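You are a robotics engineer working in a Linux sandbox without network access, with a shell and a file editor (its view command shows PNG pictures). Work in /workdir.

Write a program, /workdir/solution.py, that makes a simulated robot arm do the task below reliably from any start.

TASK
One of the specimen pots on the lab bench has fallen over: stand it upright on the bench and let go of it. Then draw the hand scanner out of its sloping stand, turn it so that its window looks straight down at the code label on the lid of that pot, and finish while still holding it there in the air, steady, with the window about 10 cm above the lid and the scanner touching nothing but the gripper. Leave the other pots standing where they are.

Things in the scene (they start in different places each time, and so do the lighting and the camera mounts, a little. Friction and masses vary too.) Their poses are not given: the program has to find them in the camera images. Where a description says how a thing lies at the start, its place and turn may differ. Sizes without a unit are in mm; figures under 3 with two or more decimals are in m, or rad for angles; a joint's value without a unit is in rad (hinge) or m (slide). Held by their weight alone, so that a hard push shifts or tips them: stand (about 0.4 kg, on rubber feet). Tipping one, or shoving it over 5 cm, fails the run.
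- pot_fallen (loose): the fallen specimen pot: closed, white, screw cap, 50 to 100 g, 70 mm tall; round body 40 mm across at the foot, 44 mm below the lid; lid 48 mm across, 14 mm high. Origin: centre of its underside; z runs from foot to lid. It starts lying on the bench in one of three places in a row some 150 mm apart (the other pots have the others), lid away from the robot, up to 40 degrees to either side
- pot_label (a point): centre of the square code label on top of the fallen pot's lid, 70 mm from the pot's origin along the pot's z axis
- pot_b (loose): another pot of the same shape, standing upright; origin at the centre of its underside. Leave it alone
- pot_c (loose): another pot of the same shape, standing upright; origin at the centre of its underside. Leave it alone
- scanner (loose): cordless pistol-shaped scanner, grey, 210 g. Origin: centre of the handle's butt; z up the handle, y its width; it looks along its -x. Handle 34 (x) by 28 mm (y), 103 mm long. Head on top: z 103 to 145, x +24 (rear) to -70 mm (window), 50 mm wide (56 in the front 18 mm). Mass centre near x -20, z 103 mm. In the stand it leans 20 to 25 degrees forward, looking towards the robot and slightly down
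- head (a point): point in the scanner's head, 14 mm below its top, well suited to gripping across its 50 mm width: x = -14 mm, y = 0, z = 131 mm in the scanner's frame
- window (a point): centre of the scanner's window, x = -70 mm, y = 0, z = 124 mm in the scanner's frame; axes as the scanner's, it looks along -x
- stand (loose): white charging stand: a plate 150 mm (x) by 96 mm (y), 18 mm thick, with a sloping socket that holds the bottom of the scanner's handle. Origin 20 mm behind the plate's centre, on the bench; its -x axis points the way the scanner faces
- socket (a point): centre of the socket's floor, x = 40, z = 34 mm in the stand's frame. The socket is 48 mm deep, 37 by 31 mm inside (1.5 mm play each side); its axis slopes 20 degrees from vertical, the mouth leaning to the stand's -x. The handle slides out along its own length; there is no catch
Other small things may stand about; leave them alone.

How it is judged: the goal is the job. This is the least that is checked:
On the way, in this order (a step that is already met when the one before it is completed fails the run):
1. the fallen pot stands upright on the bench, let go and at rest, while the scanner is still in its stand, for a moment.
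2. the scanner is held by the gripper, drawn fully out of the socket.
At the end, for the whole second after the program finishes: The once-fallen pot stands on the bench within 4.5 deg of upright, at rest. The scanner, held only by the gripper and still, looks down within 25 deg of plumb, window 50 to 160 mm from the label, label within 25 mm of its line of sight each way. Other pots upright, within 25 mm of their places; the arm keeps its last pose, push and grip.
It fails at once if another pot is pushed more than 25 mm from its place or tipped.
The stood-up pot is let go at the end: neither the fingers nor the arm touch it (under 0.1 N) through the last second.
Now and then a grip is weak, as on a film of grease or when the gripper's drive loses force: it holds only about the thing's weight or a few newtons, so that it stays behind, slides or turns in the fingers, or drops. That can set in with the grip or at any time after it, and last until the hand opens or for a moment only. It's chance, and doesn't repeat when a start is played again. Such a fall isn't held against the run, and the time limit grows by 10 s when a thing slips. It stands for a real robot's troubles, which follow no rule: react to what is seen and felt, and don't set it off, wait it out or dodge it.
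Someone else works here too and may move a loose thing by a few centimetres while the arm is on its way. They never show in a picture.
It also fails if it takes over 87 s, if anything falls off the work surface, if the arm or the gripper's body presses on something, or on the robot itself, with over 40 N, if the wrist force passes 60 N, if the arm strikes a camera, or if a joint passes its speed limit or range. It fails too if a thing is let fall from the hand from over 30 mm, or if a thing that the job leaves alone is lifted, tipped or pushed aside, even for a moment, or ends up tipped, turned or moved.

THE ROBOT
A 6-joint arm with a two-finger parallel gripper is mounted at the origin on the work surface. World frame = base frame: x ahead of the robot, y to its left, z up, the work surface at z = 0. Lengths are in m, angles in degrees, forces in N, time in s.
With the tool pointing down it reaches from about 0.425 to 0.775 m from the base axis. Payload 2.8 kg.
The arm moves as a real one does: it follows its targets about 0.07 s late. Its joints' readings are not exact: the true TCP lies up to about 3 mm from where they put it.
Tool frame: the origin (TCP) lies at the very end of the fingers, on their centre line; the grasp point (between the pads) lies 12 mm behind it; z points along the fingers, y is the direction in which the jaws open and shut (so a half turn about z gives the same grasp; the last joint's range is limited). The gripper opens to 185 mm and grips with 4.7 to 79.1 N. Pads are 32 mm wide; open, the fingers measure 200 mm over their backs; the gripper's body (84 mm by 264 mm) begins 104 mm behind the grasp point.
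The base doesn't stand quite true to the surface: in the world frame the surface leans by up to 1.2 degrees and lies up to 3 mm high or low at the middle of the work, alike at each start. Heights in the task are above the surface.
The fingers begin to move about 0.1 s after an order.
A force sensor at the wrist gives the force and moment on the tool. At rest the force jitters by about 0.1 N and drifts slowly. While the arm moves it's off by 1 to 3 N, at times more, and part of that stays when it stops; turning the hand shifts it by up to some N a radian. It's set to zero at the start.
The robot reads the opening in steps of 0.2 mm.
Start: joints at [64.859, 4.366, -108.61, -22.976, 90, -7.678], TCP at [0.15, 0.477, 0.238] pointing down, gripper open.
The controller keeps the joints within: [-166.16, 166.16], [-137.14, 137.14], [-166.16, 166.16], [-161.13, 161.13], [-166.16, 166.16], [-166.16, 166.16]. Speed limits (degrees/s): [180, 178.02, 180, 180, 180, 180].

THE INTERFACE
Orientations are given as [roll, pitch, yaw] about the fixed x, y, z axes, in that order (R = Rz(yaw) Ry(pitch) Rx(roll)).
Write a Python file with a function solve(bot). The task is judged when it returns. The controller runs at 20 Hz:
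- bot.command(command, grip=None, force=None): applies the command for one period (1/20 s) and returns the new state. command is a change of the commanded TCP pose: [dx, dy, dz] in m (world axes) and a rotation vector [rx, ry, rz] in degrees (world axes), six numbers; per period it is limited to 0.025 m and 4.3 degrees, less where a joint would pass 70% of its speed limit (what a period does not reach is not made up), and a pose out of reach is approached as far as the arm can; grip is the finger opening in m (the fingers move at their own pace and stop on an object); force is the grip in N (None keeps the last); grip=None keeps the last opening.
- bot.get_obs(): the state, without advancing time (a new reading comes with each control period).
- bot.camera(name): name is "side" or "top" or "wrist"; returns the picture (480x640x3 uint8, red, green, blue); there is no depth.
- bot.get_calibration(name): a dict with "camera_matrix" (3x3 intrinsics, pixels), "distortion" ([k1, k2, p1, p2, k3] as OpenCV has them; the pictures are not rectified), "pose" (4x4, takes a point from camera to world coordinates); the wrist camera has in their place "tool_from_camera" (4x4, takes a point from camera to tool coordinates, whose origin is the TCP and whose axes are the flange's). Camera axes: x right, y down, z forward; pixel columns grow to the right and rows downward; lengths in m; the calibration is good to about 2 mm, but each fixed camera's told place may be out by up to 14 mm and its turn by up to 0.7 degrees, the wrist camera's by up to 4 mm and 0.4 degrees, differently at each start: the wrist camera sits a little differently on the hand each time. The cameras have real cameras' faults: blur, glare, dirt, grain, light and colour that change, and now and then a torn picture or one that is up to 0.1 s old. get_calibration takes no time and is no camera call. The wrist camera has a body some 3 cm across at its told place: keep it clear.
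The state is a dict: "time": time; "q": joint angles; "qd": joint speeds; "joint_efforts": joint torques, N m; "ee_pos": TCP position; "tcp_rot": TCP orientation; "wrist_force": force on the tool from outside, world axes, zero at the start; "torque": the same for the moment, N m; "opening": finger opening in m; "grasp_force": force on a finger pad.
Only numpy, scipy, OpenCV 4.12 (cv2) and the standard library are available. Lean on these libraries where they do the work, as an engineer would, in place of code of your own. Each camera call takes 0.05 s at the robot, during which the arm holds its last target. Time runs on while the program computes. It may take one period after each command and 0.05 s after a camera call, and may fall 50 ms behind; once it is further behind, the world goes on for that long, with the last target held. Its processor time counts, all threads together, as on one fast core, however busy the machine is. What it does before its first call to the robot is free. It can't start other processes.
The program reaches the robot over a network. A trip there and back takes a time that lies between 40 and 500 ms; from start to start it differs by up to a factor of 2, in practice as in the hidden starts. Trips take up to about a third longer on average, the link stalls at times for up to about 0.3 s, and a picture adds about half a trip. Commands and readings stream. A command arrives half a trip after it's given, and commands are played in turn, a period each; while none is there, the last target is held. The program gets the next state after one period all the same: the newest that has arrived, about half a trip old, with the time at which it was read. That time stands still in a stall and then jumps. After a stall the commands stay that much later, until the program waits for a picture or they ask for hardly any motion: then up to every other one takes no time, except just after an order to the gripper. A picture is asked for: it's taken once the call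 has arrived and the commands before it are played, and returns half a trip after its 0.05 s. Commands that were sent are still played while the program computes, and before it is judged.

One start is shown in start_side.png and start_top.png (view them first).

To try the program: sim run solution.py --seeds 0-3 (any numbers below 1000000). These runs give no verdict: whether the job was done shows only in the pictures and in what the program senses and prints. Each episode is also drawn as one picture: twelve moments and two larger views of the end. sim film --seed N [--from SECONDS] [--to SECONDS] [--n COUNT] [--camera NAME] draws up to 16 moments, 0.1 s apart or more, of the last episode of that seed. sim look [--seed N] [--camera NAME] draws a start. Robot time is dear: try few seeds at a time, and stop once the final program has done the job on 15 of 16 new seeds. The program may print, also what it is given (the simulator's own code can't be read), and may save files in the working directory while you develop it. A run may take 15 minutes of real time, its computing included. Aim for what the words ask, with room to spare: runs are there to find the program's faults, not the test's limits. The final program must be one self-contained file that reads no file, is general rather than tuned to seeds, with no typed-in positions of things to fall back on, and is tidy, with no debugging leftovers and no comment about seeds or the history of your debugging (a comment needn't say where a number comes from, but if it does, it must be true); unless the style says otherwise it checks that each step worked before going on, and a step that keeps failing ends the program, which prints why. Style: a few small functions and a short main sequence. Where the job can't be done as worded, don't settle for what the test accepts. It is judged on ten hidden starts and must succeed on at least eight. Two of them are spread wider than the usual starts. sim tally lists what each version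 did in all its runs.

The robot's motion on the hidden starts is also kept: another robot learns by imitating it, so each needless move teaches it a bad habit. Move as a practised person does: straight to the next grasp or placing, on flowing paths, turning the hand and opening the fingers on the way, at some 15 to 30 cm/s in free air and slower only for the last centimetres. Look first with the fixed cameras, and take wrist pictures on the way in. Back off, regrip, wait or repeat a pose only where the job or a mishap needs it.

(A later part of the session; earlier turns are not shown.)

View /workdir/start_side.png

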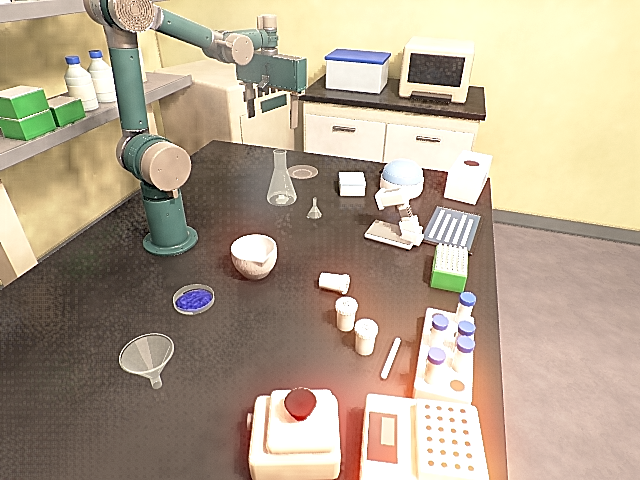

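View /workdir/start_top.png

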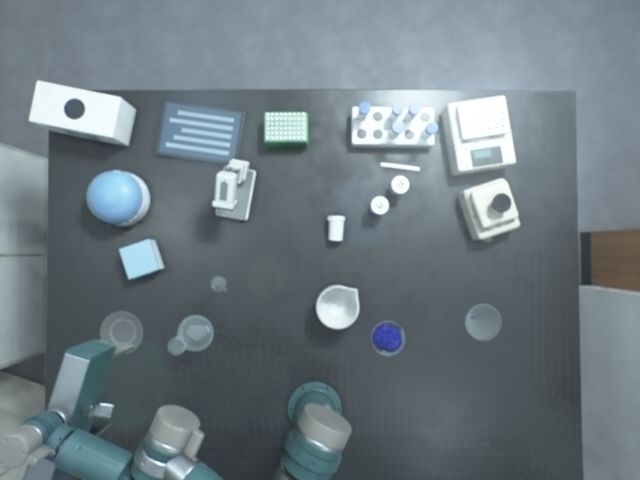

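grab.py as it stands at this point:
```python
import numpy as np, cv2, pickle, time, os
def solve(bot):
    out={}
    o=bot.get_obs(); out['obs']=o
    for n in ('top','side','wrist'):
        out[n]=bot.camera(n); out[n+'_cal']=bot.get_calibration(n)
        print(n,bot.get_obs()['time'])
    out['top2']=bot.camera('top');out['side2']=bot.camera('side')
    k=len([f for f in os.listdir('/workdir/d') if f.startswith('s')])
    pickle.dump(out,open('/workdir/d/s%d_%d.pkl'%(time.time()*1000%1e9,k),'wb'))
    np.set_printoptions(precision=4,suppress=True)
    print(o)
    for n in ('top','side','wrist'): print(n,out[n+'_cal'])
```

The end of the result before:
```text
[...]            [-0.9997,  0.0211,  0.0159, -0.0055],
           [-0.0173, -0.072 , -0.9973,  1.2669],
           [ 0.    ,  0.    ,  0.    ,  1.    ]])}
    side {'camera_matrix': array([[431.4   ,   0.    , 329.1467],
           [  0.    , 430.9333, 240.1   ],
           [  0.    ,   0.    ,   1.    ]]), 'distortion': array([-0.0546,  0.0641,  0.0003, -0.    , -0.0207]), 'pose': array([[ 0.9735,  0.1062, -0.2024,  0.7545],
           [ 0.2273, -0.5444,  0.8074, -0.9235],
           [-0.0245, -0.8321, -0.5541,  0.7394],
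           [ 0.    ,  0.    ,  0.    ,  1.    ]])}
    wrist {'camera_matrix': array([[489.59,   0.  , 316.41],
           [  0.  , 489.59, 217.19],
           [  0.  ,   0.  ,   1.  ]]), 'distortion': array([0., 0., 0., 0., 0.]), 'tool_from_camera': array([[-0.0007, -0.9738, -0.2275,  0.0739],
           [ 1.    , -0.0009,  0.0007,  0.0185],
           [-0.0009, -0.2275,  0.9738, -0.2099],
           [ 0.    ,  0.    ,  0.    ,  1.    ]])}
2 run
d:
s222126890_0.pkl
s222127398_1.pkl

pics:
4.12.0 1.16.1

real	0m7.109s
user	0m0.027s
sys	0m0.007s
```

```bash
cd /workdir; rm d/*; sed -i '/np.set_print/,$d; /print(n/d' grab.py; for s in $(seq 0 23); do sim run grab.py --seeds $s >/dev/null; mv d/s*.pkl d/L$s.pkl; done; ls d; sim tally; cat > mont.py <<'E'
import pickle,cv2,numpy as np
for n in ('top','side'):
  for k in range(2):
    ims=[pickle.load(open(f'd/L{s}.pkl','rb'))[n][:,:,::-1] for s in range(k*6,k*6+6)]
    cv2.imwrite(f'm_{n}{k}.png',np.vstack([np.hstack(ims[:3]),np.hstack(ims[3:])]))
E
python3 mont.py
```

View /workdir/m_top0.png

View /workdir/m_side0.png

```text
L0.pkl
L1.pkl
L10.pkl
L11.pkl
L12.pkl
L13.pkl
L14.pkl
L15.pkl
L16.pkl
L17.pkl
L18.pkl
L19.pkl
L2.pkl
L20.pkl
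L21.pkl
L22.pkl
L23.pkl
L3.pkl
L4.pkl
L5.pkl
L6.pkl
L7.pkl
L8.pkl
L9.pkl
version 1, grab.py: 2 runs, on seeds 0-1; peak wrist force 0 N, highest fall 0 mm, largest shift of a thing to be left alone 0 mm
version 2, grab.py: 24 runs, on seeds 0-23; peak wrist force 0 N, highest fall 0 mm, largest shift of a thing to be left alone 0 mm
The program as it stands hasn't run.
```

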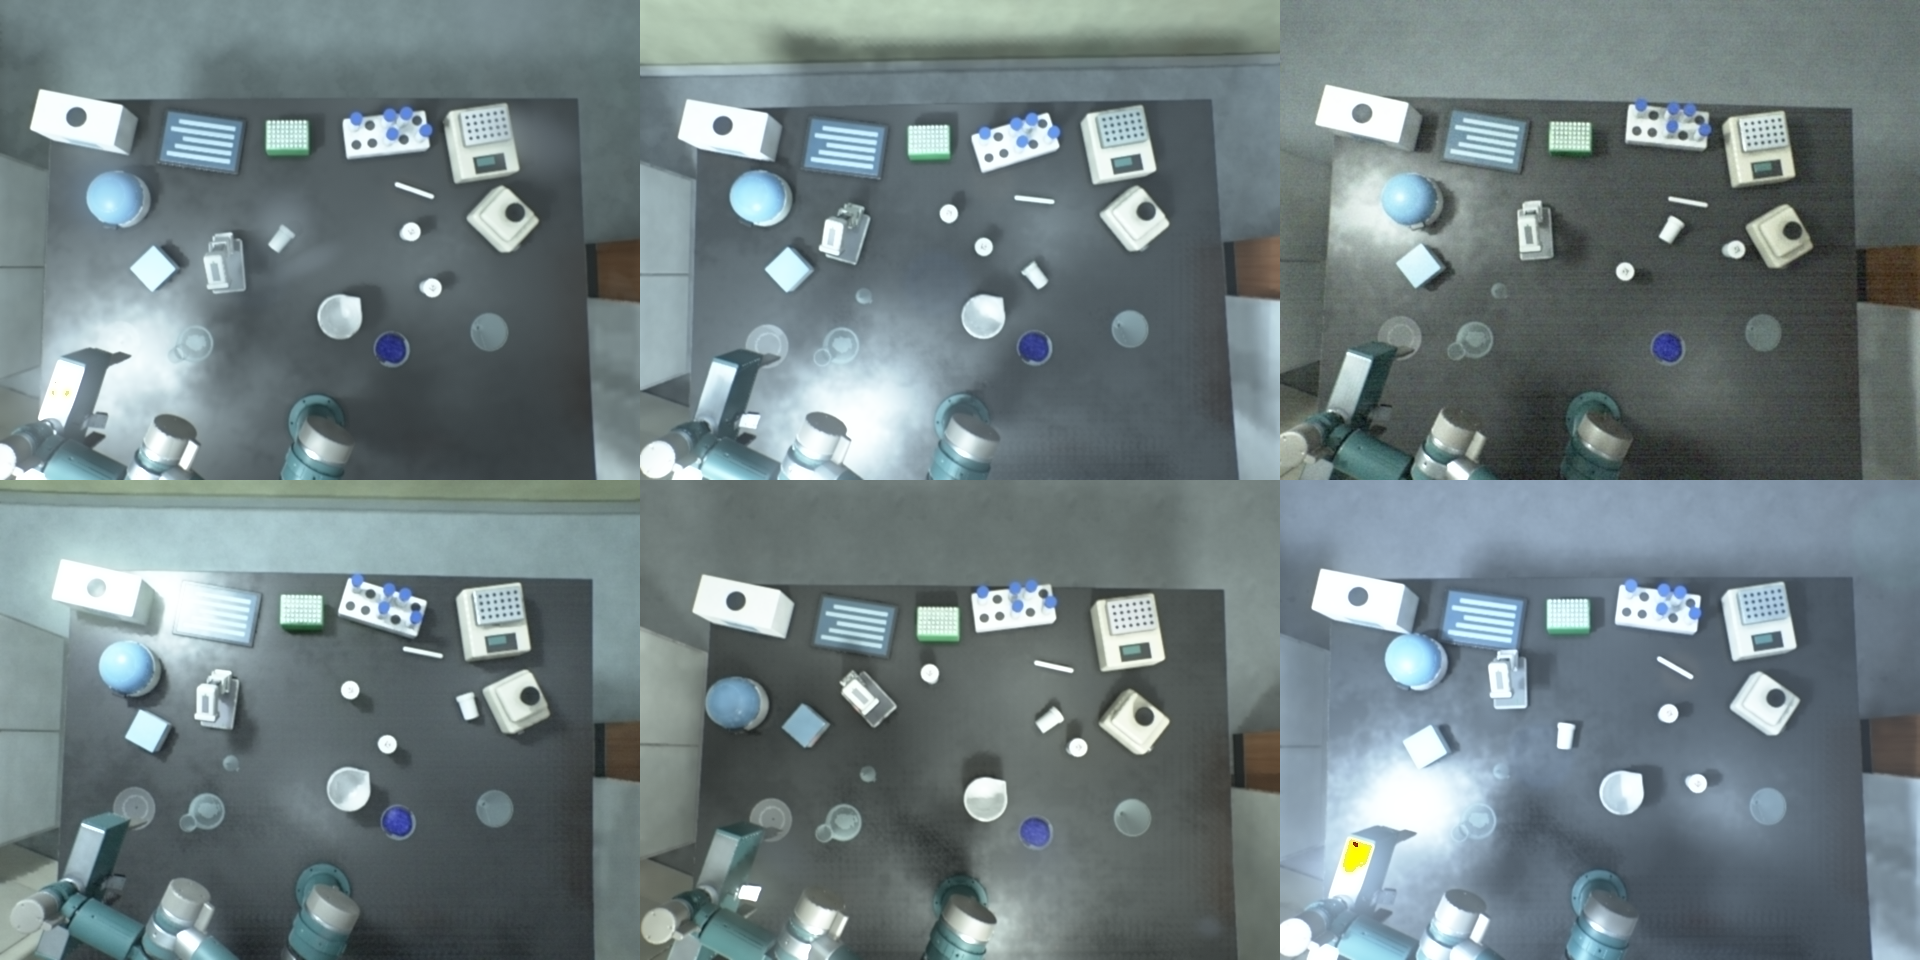

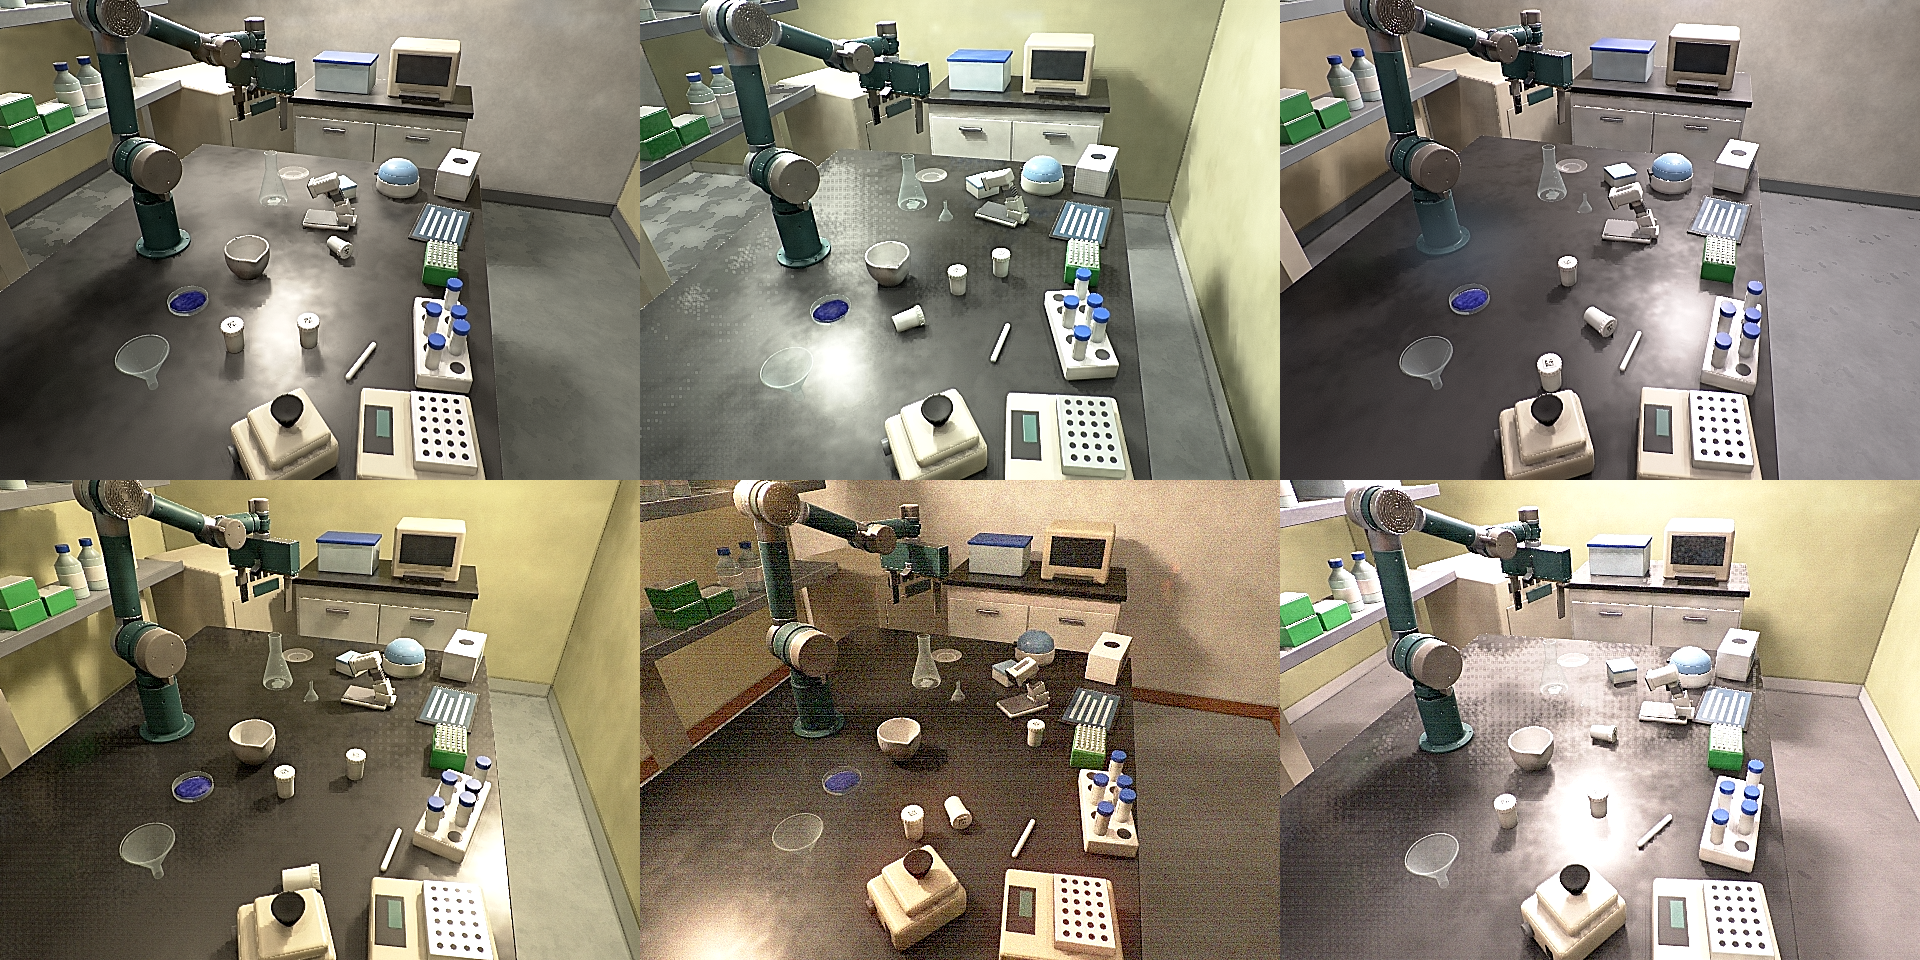

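```bash
cd /workdir; cat > mont.py <<'E'
import pickle,cv2,numpy as np
D=[pickle.load(open(f'd/L{s}.pkl','rb')) for s in range(24)]
ims=[cv2.putText(np.ascontiguousarray(d['top'][110:370,130:560,::-1]),str(i),(5,250),0,.7,(0,0,255),2) for i,d in enumerate(D)]
cv2.imwrite('m0.png',np.vstack([np.hstack(ims[i:i+4]) for i in range(0,24,4)]))
ims=[np.hstack([cv2.resize(d['top'][160:310,160:310,::-1],None,fx=3,fy=3,interpolation=cv2.INTER_CUBIC),cv2.resize(d['side'][140:290,280:430,::-1],None,fx=3,fy=3,interpolation=cv2.INTER_CUBIC)]) for d in D[:6]]
cv2.imwrite('m1.png',np.vstack([np.hstack(ims[i:i+2]) for i in range(0,6,2)]))
cv2.imwrite('m2.png',np.hstack([D[0]['wrist'],D[4]['wrist']])[:,:,::-1])
E
python3 mont.py
```

View /workdir/m0.png

View /workdir/m1.png

View /workdir/m2.png

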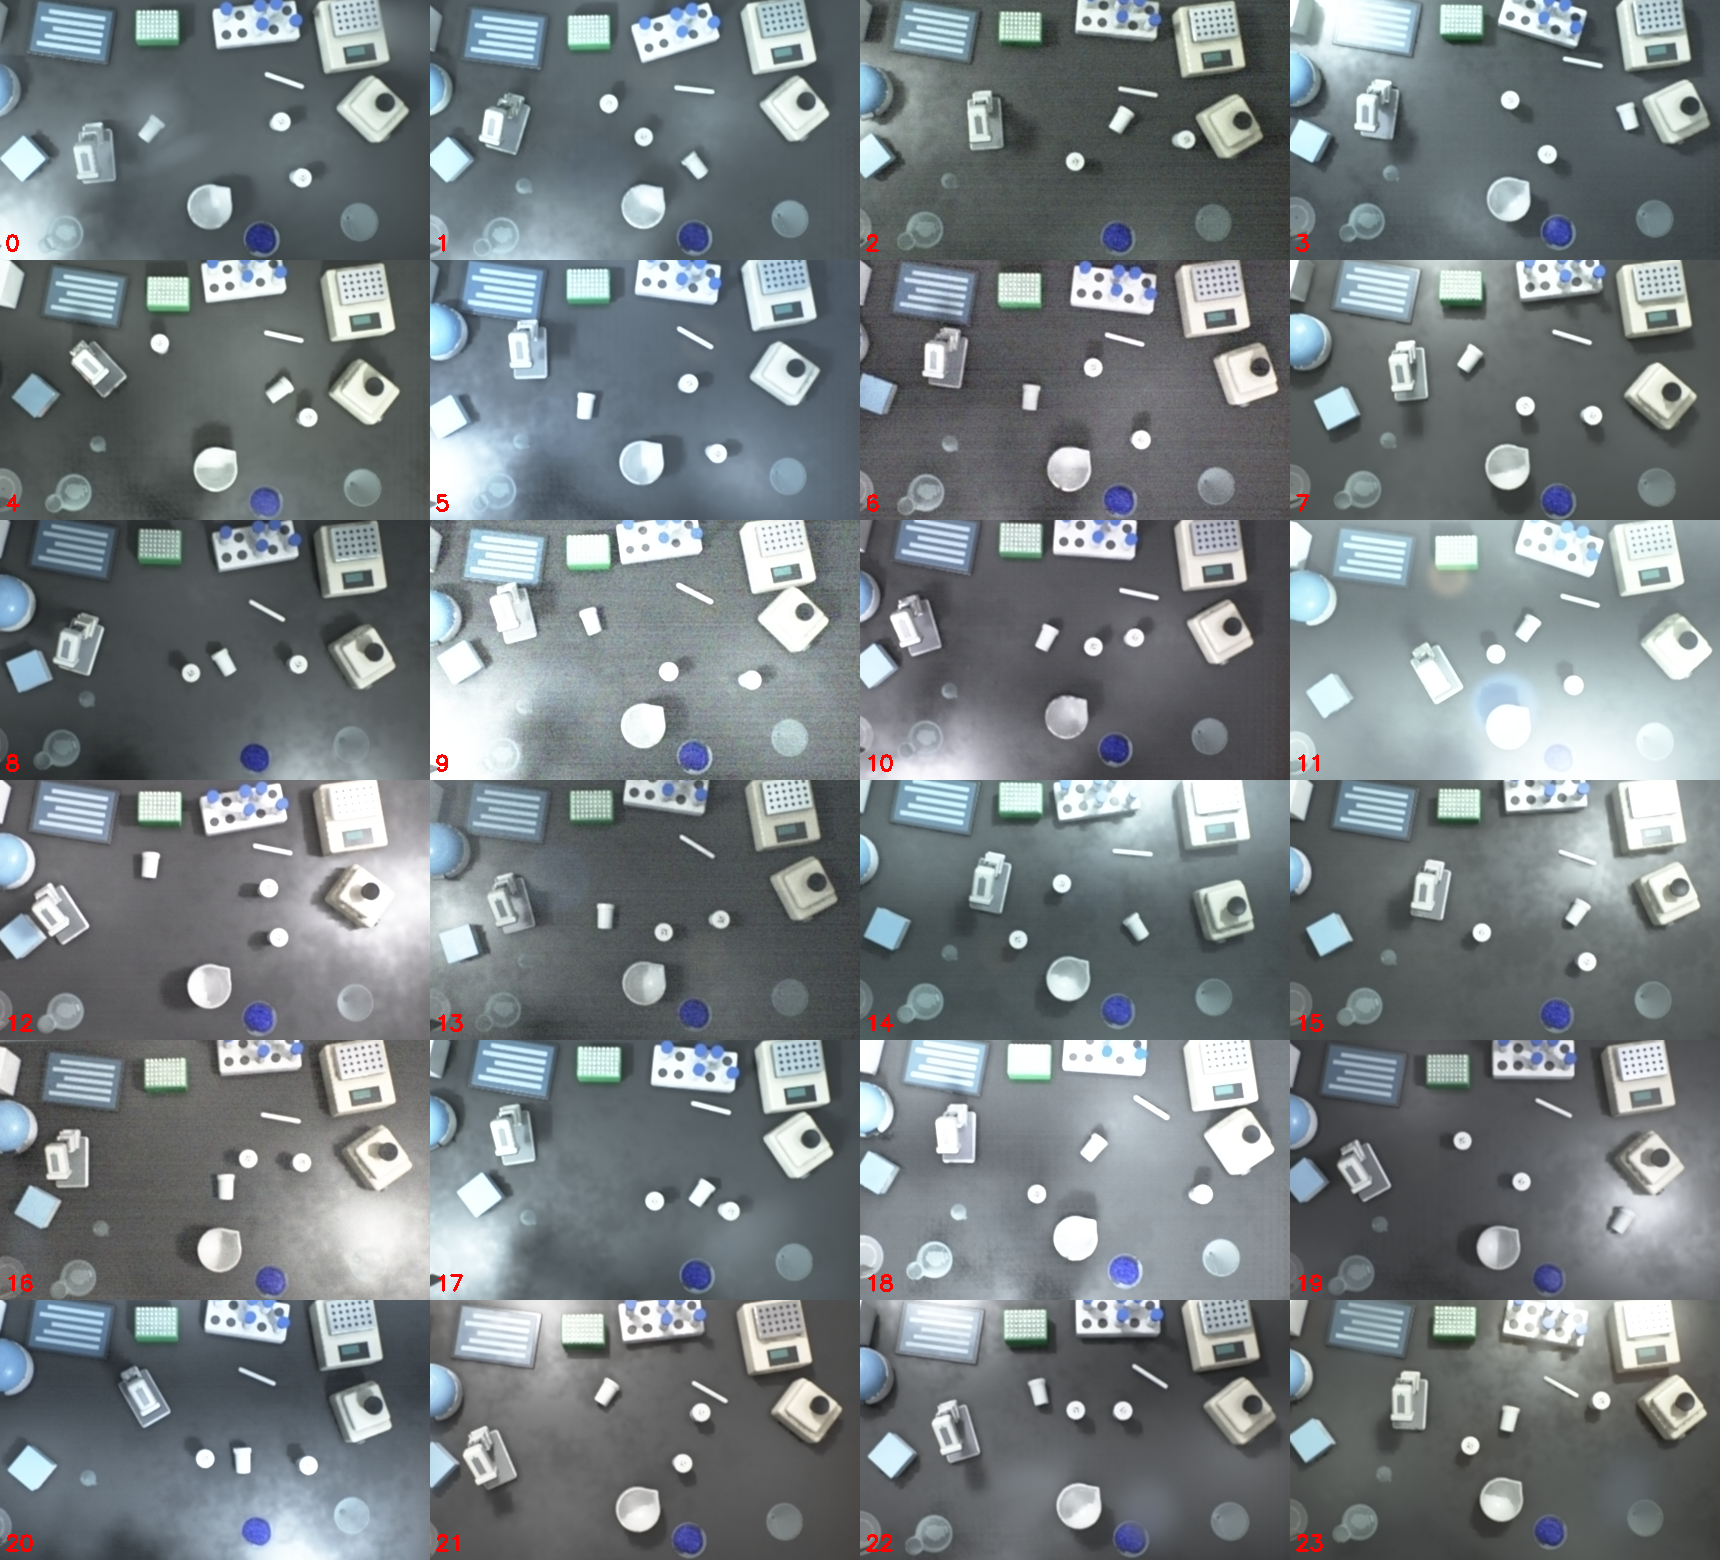

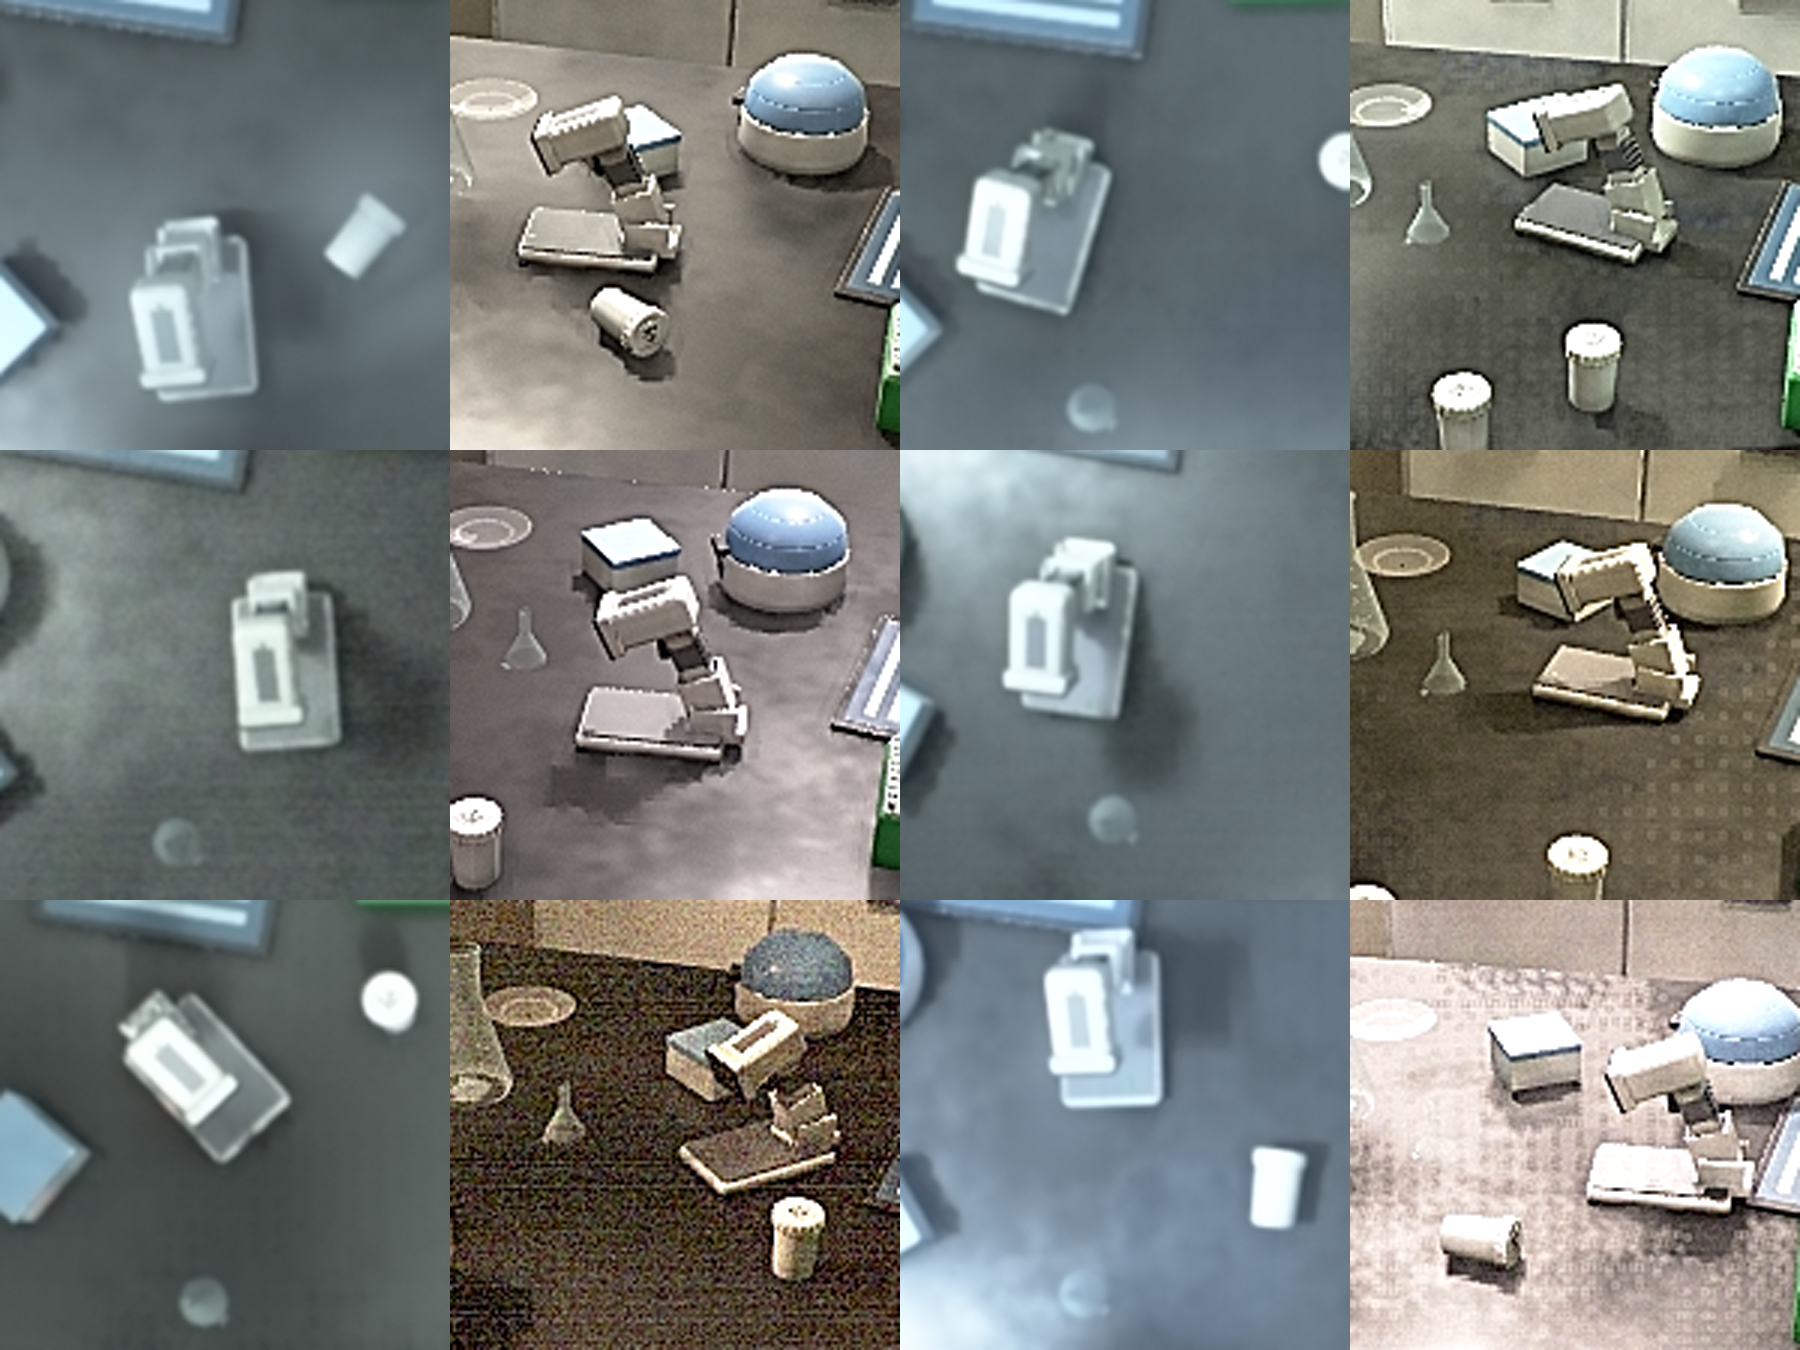

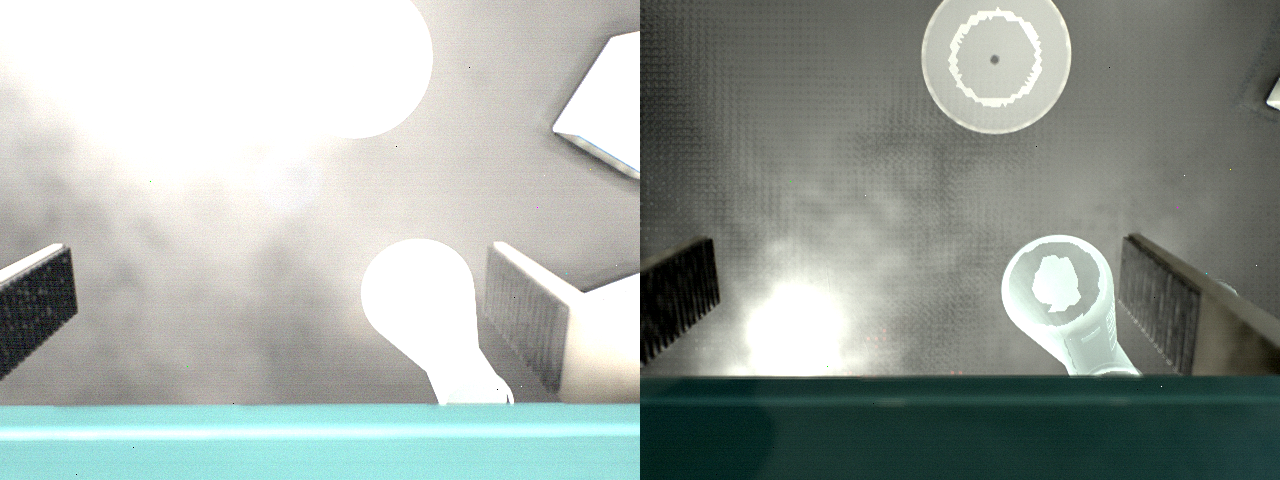

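```bash
cd /workdir; cat > ex.py <<'E'
import numpy as np, cv2, pickle
from scipy.spatial.transform import Rotation as Rot
def solve(bot):
    log=[];pics=[];touch=[]
    o=bot.get_obs(); P=[o['ee_pos'].copy(),Rot.from_euler('xyz',o['tcp_rot'],degrees=True)]
    def step(p,R,**k):
        o=bot.command(np.r_[p-P[0],(R*P[1].inv()).as_rotvec(degrees=True)],**k);P[:]=p,R;o['cmd']=p;log.append(o);return o
    def move(p,R,v=.2,**k):
        p=np.array(p,float);p0,R0=P;w=(R*R0.inv()).as_rotvec()
        n=int(20*1.5*max(np.linalg.norm(p-p0)/v,np.linalg.norm(w)/.9,.3))
        for i in range(1,n+1):
            s=i/n;s=s*s*(3-2*s);step(p0+(p-p0)*s,Rot.from_rotvec(w*s)*R0,**k)
    def snap(tag):
        for i in range(4):step(*P)
        d={n:bot.camera(n) for n in('wrist','top','side')};d['obs']=bot.get_obs();d['tag']=tag
        for n in('wrist','top','side'):d[n+'_cal']=bot.get_calibration(n)
        pics.append(d);print(tag,d['obs']['q'].round(1),(d['obs']['ee_pos']-P[0]).round(4),d['obs']['wrist_force'].round(1))
    def ori(yaw,tilt,roll=0): return Rot.from_euler('ZYX',[yaw,-tilt,180+roll],degrees=True)
    def pix(u,v,z):
        c=bot.get_calibration('top');x=cv2.undistortPoints(np.array([[[u,v]]],float),c['camera_matrix'],c['distortion'])[0,0]
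        d=c['pose'][:3,:3]@[*x,1];t=c['pose'][:3,3];return t+d*(z-t[2])/d[2]
    snap('start')
    h=pix(193,237,.17);pot=pix(395,275,.022);print(h,pot)
    move([.3,.42,.32],ori(50,0))
    for yaw,t,d in((-13,0,.13),(-13,-20,.1),(-13,-20,.05),(20,30,.1),(60,0,.1)):
        R=ori(yaw,t);move(h-d*R.apply([0,0,1]),R,grip=.09);snap('sc')
    move(h+[0,-.1,.15],ori(0,0))
    for yaw,t,d in((35,0,.2),(35,-30,.12),(0,45,.2)):
        R=ori(yaw,t);move(pot-d*R.apply([0,0,1]),R);snap('pot')
    for uv in((300,270),(260,200),(370,215),(440,260),(435,300)):
        p=pix(*uv,0);R=ori(np.degrees(np.arctan2(p[1],p[0])),0)
        move(P[0]*[1,1,0]+[0,0,.15],P[1],grip=0.01);move(p+[0,0,.15],R);move(p+[0,0,.016],R)
        for i in range(6):o=step(*P)
        f0=o['wrist_force'][2];tr=[]
        for i in range(80):
            o=step(P[0]-[0,0,.0004],R);tr.append((o['ee_pos'][2].round(4),(o['wrist_force'][2]-f0).round(1)))
            if o['wrist_force'][2]-f0>4:break
        for i in range(4):o=step(*P);tr.append((o['ee_pos'][2].round(4),(o['wrist_force'][2]-f0).round(1)))
        print(o['ee_pos'].round(4),P[0][2],np.array(tr[-9:]).tolist())
    move(P[0]+[0,0,.1],P[1])
    pickle.dump((log,pics),open('d/ex1.pkl','wb'))
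E
sim run ex.py --seeds 1; python3 -c "
import pickle,cv2,numpy as np
log,p=pickle.load(open('d/ex1.pkl','rb'))
ims=[d['wrist'][:,:,::-1] for d in p]
cv2.imwrite('m0.png',np.vstack([np.hstack(ims[i:i+3]) for i in (0,3,6)]))"
```

View /workdir/m0.png

```text
seed 1: ran (65.46 s)
  peaks (forces smoothed over 0.04 s; joint_speed as a share of its limit): {'wrist_N': 5.43, 'joint_speed': 0.55}
  printed:
    start [  64.9    4.4 -108.7  -22.9   90.    -7.7] [ 0. -0.  0.] [-0.  -0.1  0. ]
    [0.52045263 0.34123958 0.17      ] [ 0.40964268 -0.20305062  0.022     ]
    sc [ 27.1  21.  -73.9  -4.9  89.9  40.2] [0.0005 0.0002 0.0005] [-2.3  0.5  0.1]
    sc [ 20.4  41.1 -38.2  27.4 100.8  31.9] [0.0006 0.0001 0.0013] [-1.6  0.2  0.4]
    sc [ 21.2  37.4 -54.9  14.4 101.   32.6] [-0.0001  0.0002  0.0009] [-1.7  0.3  0.3]
    sc [  30.3   13.6 -130.   -83.3   84.9    8.9] [0.0002 0.0007 0.0012] [-2.  -0.3 -0.5]
    sc [ 27.1  21.6 -79.3 -10.9  90.  -32.9] [ 0.0001  0.0004 -0.0001] [-0.1 -0.2 -0.1]
    pot [ -34.8   -1.3 -118.1  -26.9   90.1  -69.8] [-0.0001  0.0005  0.0005] [-1.1 -0.2 -0.2]
    pot [ -15.4   23.7 -100.2  -13.8   67.4  -46.3] [-0.     -0.      0.0006] [-0.3  0.   0.4]
    pot [ -88.3  -33.1 -164.3  -41.1  134.4  -88.8] [ 0.0009 -0.0113  0.0226] [-2.3  0.1 -1.1]
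    [0.417  0.0607 0.0234] -0.015999999999999993 [[0.0262, 0.0], [0.0258, 0.0], [0.0254, 0.0], [0.025, 0.0], [0.0246, 0.1], [0.0242, 0.2], [0.0238, 0.3], [0.0235, 0.0], [0.0234, 0.0]]
    [0.6297 0.1779 0.0237] -0.015999999999999993 [[0.0262, 0.1], [0.0258, 0.6], [0.0255, 0.7], [0.0251, 0.9], [0.0247, 1.2], [0.0244, 1.3], [0.024, 1.6], [0.0238, 1.5], [0.0237, 1.6]]
    [ 0.5767 -0.1515  0.0234] -0.015999999999999993 [[0.0262, 0.0], [0.0258, -0.1], [0.0254, 0.2], [0.025, -0.0], [0.0246, -0.1], [0.0242, -0.1], [0.0238, -0.1], [0.0234, -0.2], [0.0234, -0.3]]
    [ 0.4381 -0.355   0.0234] -0.015999999999999993 [[0.0262, 0.1], [0.0257, -0.1], [0.0254, -0.0], [0.025, 0.1], [0.0246, -0.1], [0.0242, 0.0], [0.0238, -0.0], [0.0235, 0.0], [0.0234, 0.2]]
    [ 0.3206 -0.3358  0.0234] -0.015999999999999993 [[0.0262, 0.1], [0.0258, -0.0], [0.0254, -0.0], [0.025, 0.1], [0.0246, 0.1], [0.0242, 0.2], [0.0238, 0.1], [0.0234, -0.2], [0.0234, -0.1]]
seed 1 drawn, picture: /workdir/pics/film_27_1.png
1 run
```

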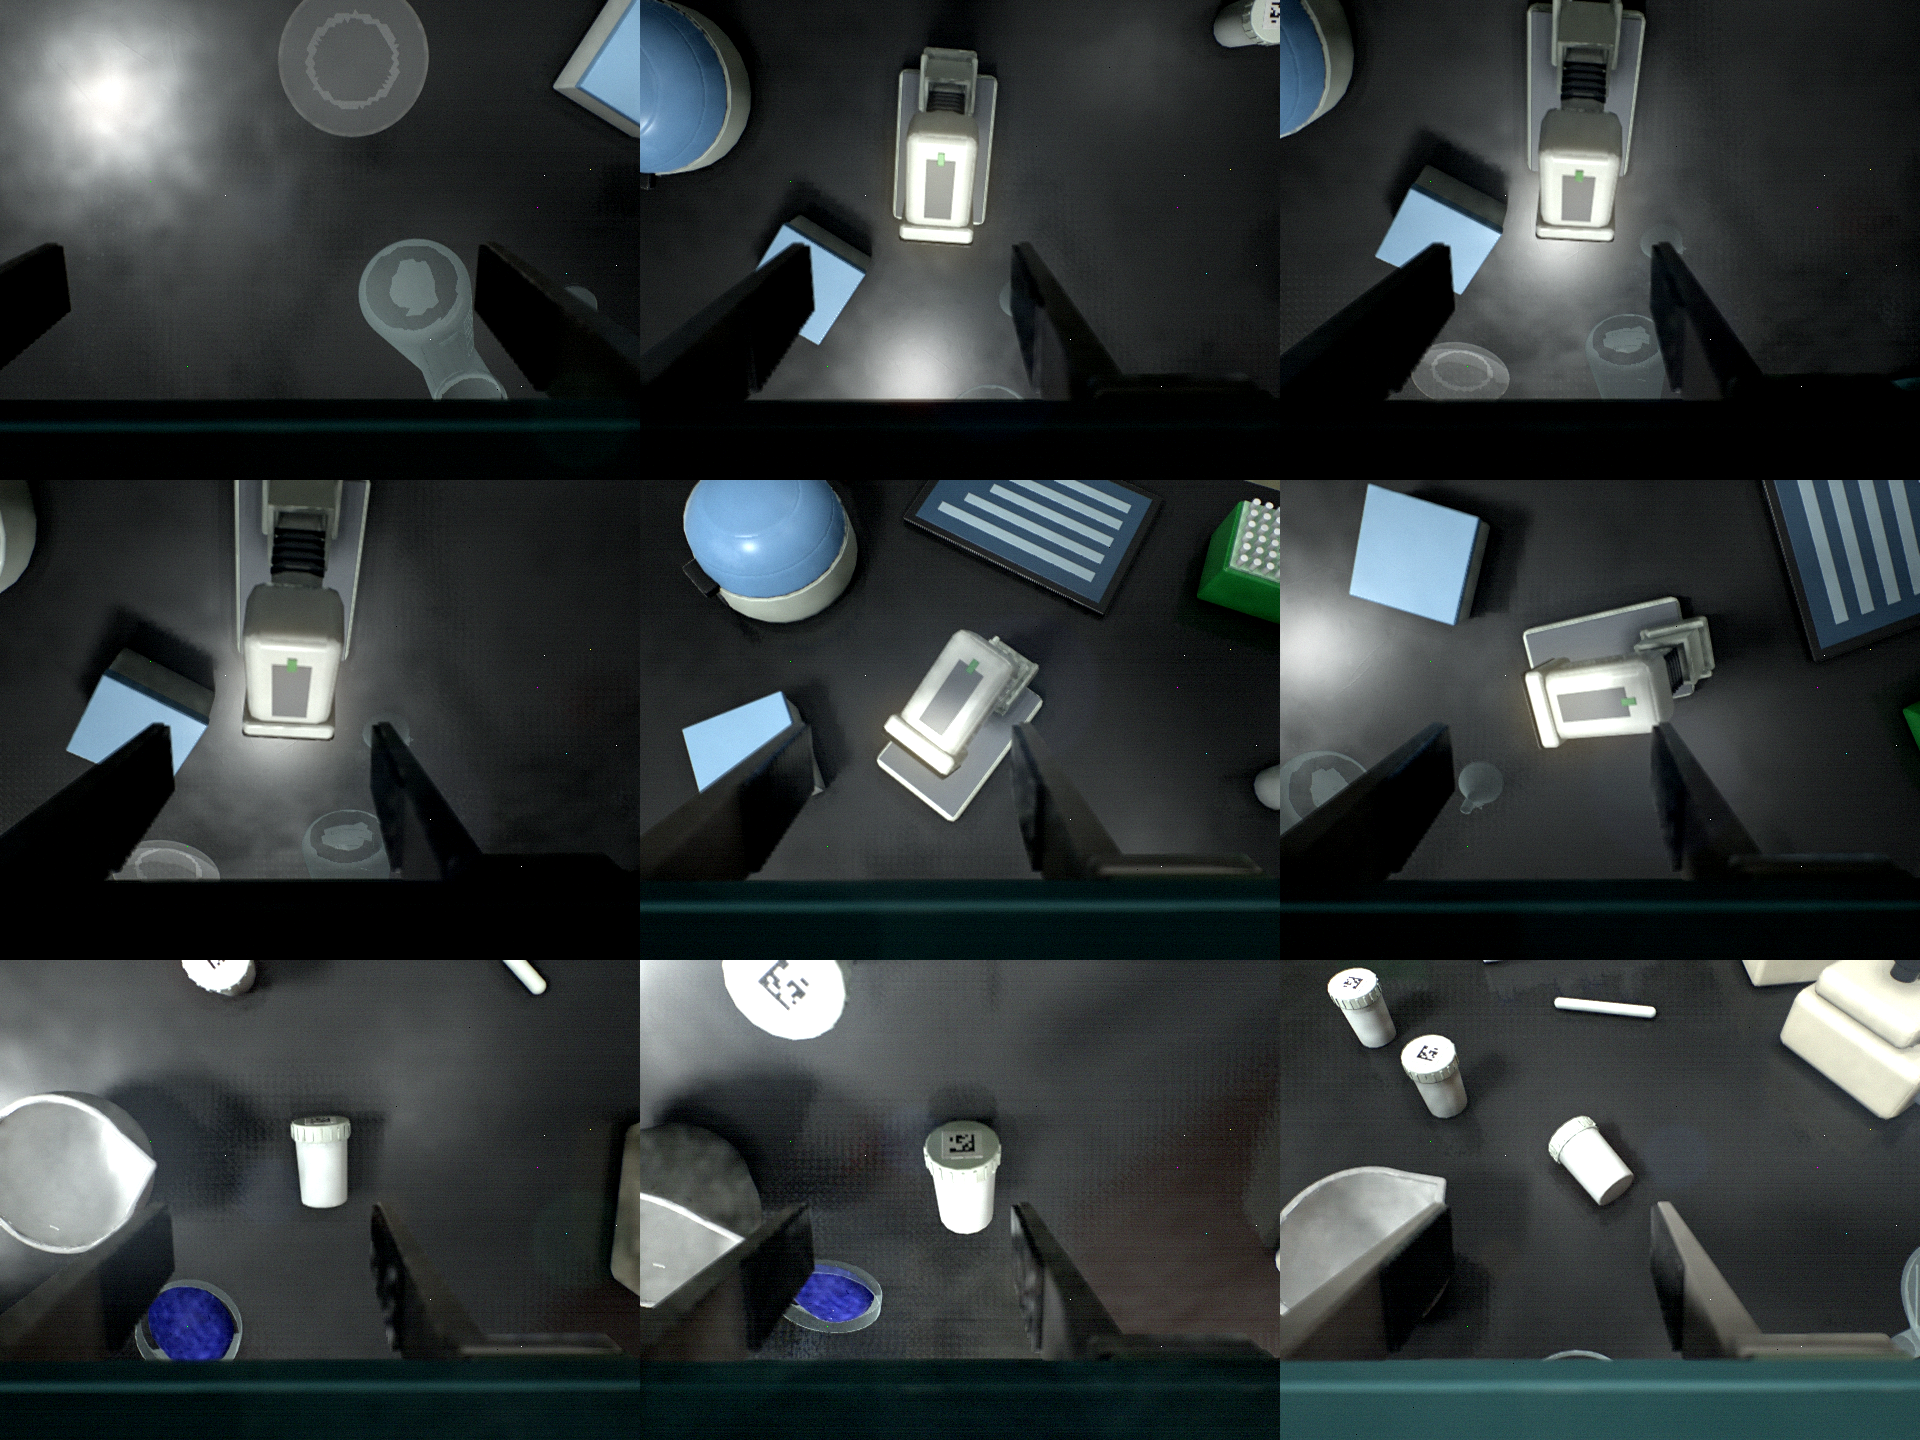

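```bash
cd /workdir; cat > fk.py <<'E'
import pickle,numpy as np
from scipy.spatial.transform import Rotation as Rot
from scipy.optimize import least_squares
log,p=pickle.load(open('d/ex1.pkl','rb'))
q=np.radians([o['q'] for o in log]);P=np.array([o['ee_pos'] for o in log]);R=Rot.from_euler('xyz',[o['tcp_rot'] for o in log],degrees=True)
import itertools
def rr(a,t):return Rot.from_rotvec(np.outer(t,np.eye(3)[a]))
best=[]
for s in itertools.product((1,-1),repeat=5):
  for a5,a6 in((2,1),):
    M=rr(2,q[:,0])*rr(1,s[0]*q[:,1])*rr(1,s[1]*q[:,2])*rr(1,s[2]*q[:,3])*rr(a5,s[3]*q[:,4])*rr(a6,s[4]*q[:,5])
    E=M.inv()*R;best.append(((E*E.mean().inv()).magnitude().std(),s,E.mean().as_matrix().round(3)))
best.sort(key=lambda x:x[0]);print(best[:2])
s=best[0][1]
Ms=[rr(2,q[:,0])]
for a,k in zip((1,1,1,2,1),range(5)):Ms.append(Ms[-1]*rr(a,s[k]*q[:,k+1]))
cols=[np.tile([0,0,1.],(len(q),1)),Ms[0].apply([0,1,0]),Ms[1].apply([0,0,1]),Ms[1].apply([1,0,0]),Ms[2].apply([0,0,1]),Ms[2].apply([1,0,0]),Ms[3].apply([0,0,1]),Ms[4].apply([0,1,0]),Ms[0].apply([1,0,0])]
A=np.stack([c.ravel() for c in cols],1);x=np.linalg.lstsq(A,P.ravel(),rcond=None)[0];print(x.round(4),np.abs(A@x-P.ravel()).max())
t=np.array([o['time'] for o in log]);print(np.diff(t)[:80].round(3))
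for s in range(24):print(pickle.load(open(f'd/L{s}.pkl','rb'))['wrist_cal']['tool_from_camera'][:3,3],end='')
E
python3 fk.py
```

View /workdir/pics/film_27_1.png

```text
[(np.float64(2.567248499934248e-16), (1, -1, 1, 1, -1), array([[-0., -1., -0.],
       [ 0.,  0., -1.],
       [ 1., -0.,  0.]])), (np.float64(0.18892748196996653), (-1, 1, -1, -1, -1), array([[-0.005,  1.   ,  0.004],
       [-0.012,  0.004, -1.   ],
       [-1.   , -0.005,  0.012]]))]
[ 0.2636  0.0668  0.3639  0.      0.2775 -0.      0.2123 -0.2797  0.    ] 1.2212453270876722e-15
[0.05  0.05  0.05  0.475 0.05  0.05  0.042 0.058 0.05  0.05  0.05  0.05
 0.05  0.05  0.05  0.05  0.05  0.05  0.05  0.05  0.05  0.05  0.05  0.05
 0.05  0.05  0.05  0.05  0.05  0.05  0.05  0.05  0.05  0.05  0.05  0.05
 0.05  0.05  0.05  0.05  0.05  0.05  0.05  0.05  0.05  0.05  0.05  0.042
 0.058 0.042 0.058 0.05  0.05  0.05  0.05  0.042 0.058 0.05  0.05  0.05
 0.05  0.05  0.05  0.05  0.05  0.05  0.042 0.058 0.042 0.058 0.475 0.05
 0.05  0.05  0.05  0.05  0.05  0.05  0.05  0.05 ]
[ 0.07388959  0.01853975 -0.2099129 ][ 0.07388969  0.01853966 -0.20990857][ 0.07389458  0.01854342 -0.20990555][ 0.07389139  0.01854107 -0.20991003][ 0.07388794  0.01853824 -0.20990809][ 0.07389474  0.01854366 -0.20990821][ 0.07388993  0.01853986 -0.20990887][ 0.07388778  0.01853792 -0.20990376][ 0.07389502  0.01854371 -0.20990418][ 0.07389126  0.01854099 -0.20991053][ 0.07388984  0.0185399  -0.20991171][ 0.07389223  0.01854138 -0.20990184][ 0.07389351  0.0185428  -0.20991104][ 0.07389241  0.01854181 -0.20990815][ 0.07389211  0.01854174 -0.20991241][ 0.07389283  0.01854206 -0.2099063 ][ 0.07389306  0.01854219 -0.209905  ][ 0.07389571  0.01854433 -0.20990573][ 0.07389518  0.01854402 -0.2099085 ][ 0.07389655  0.01854526 -0.20991237][ 0.07389072  0.01854044 -0.20990751][ 0.07389067  0.01854029 -0.20990515][ 0.07388808  0.01853841 -0.20990974][ 0.07389413  0.01854295 -0.20990319]
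```

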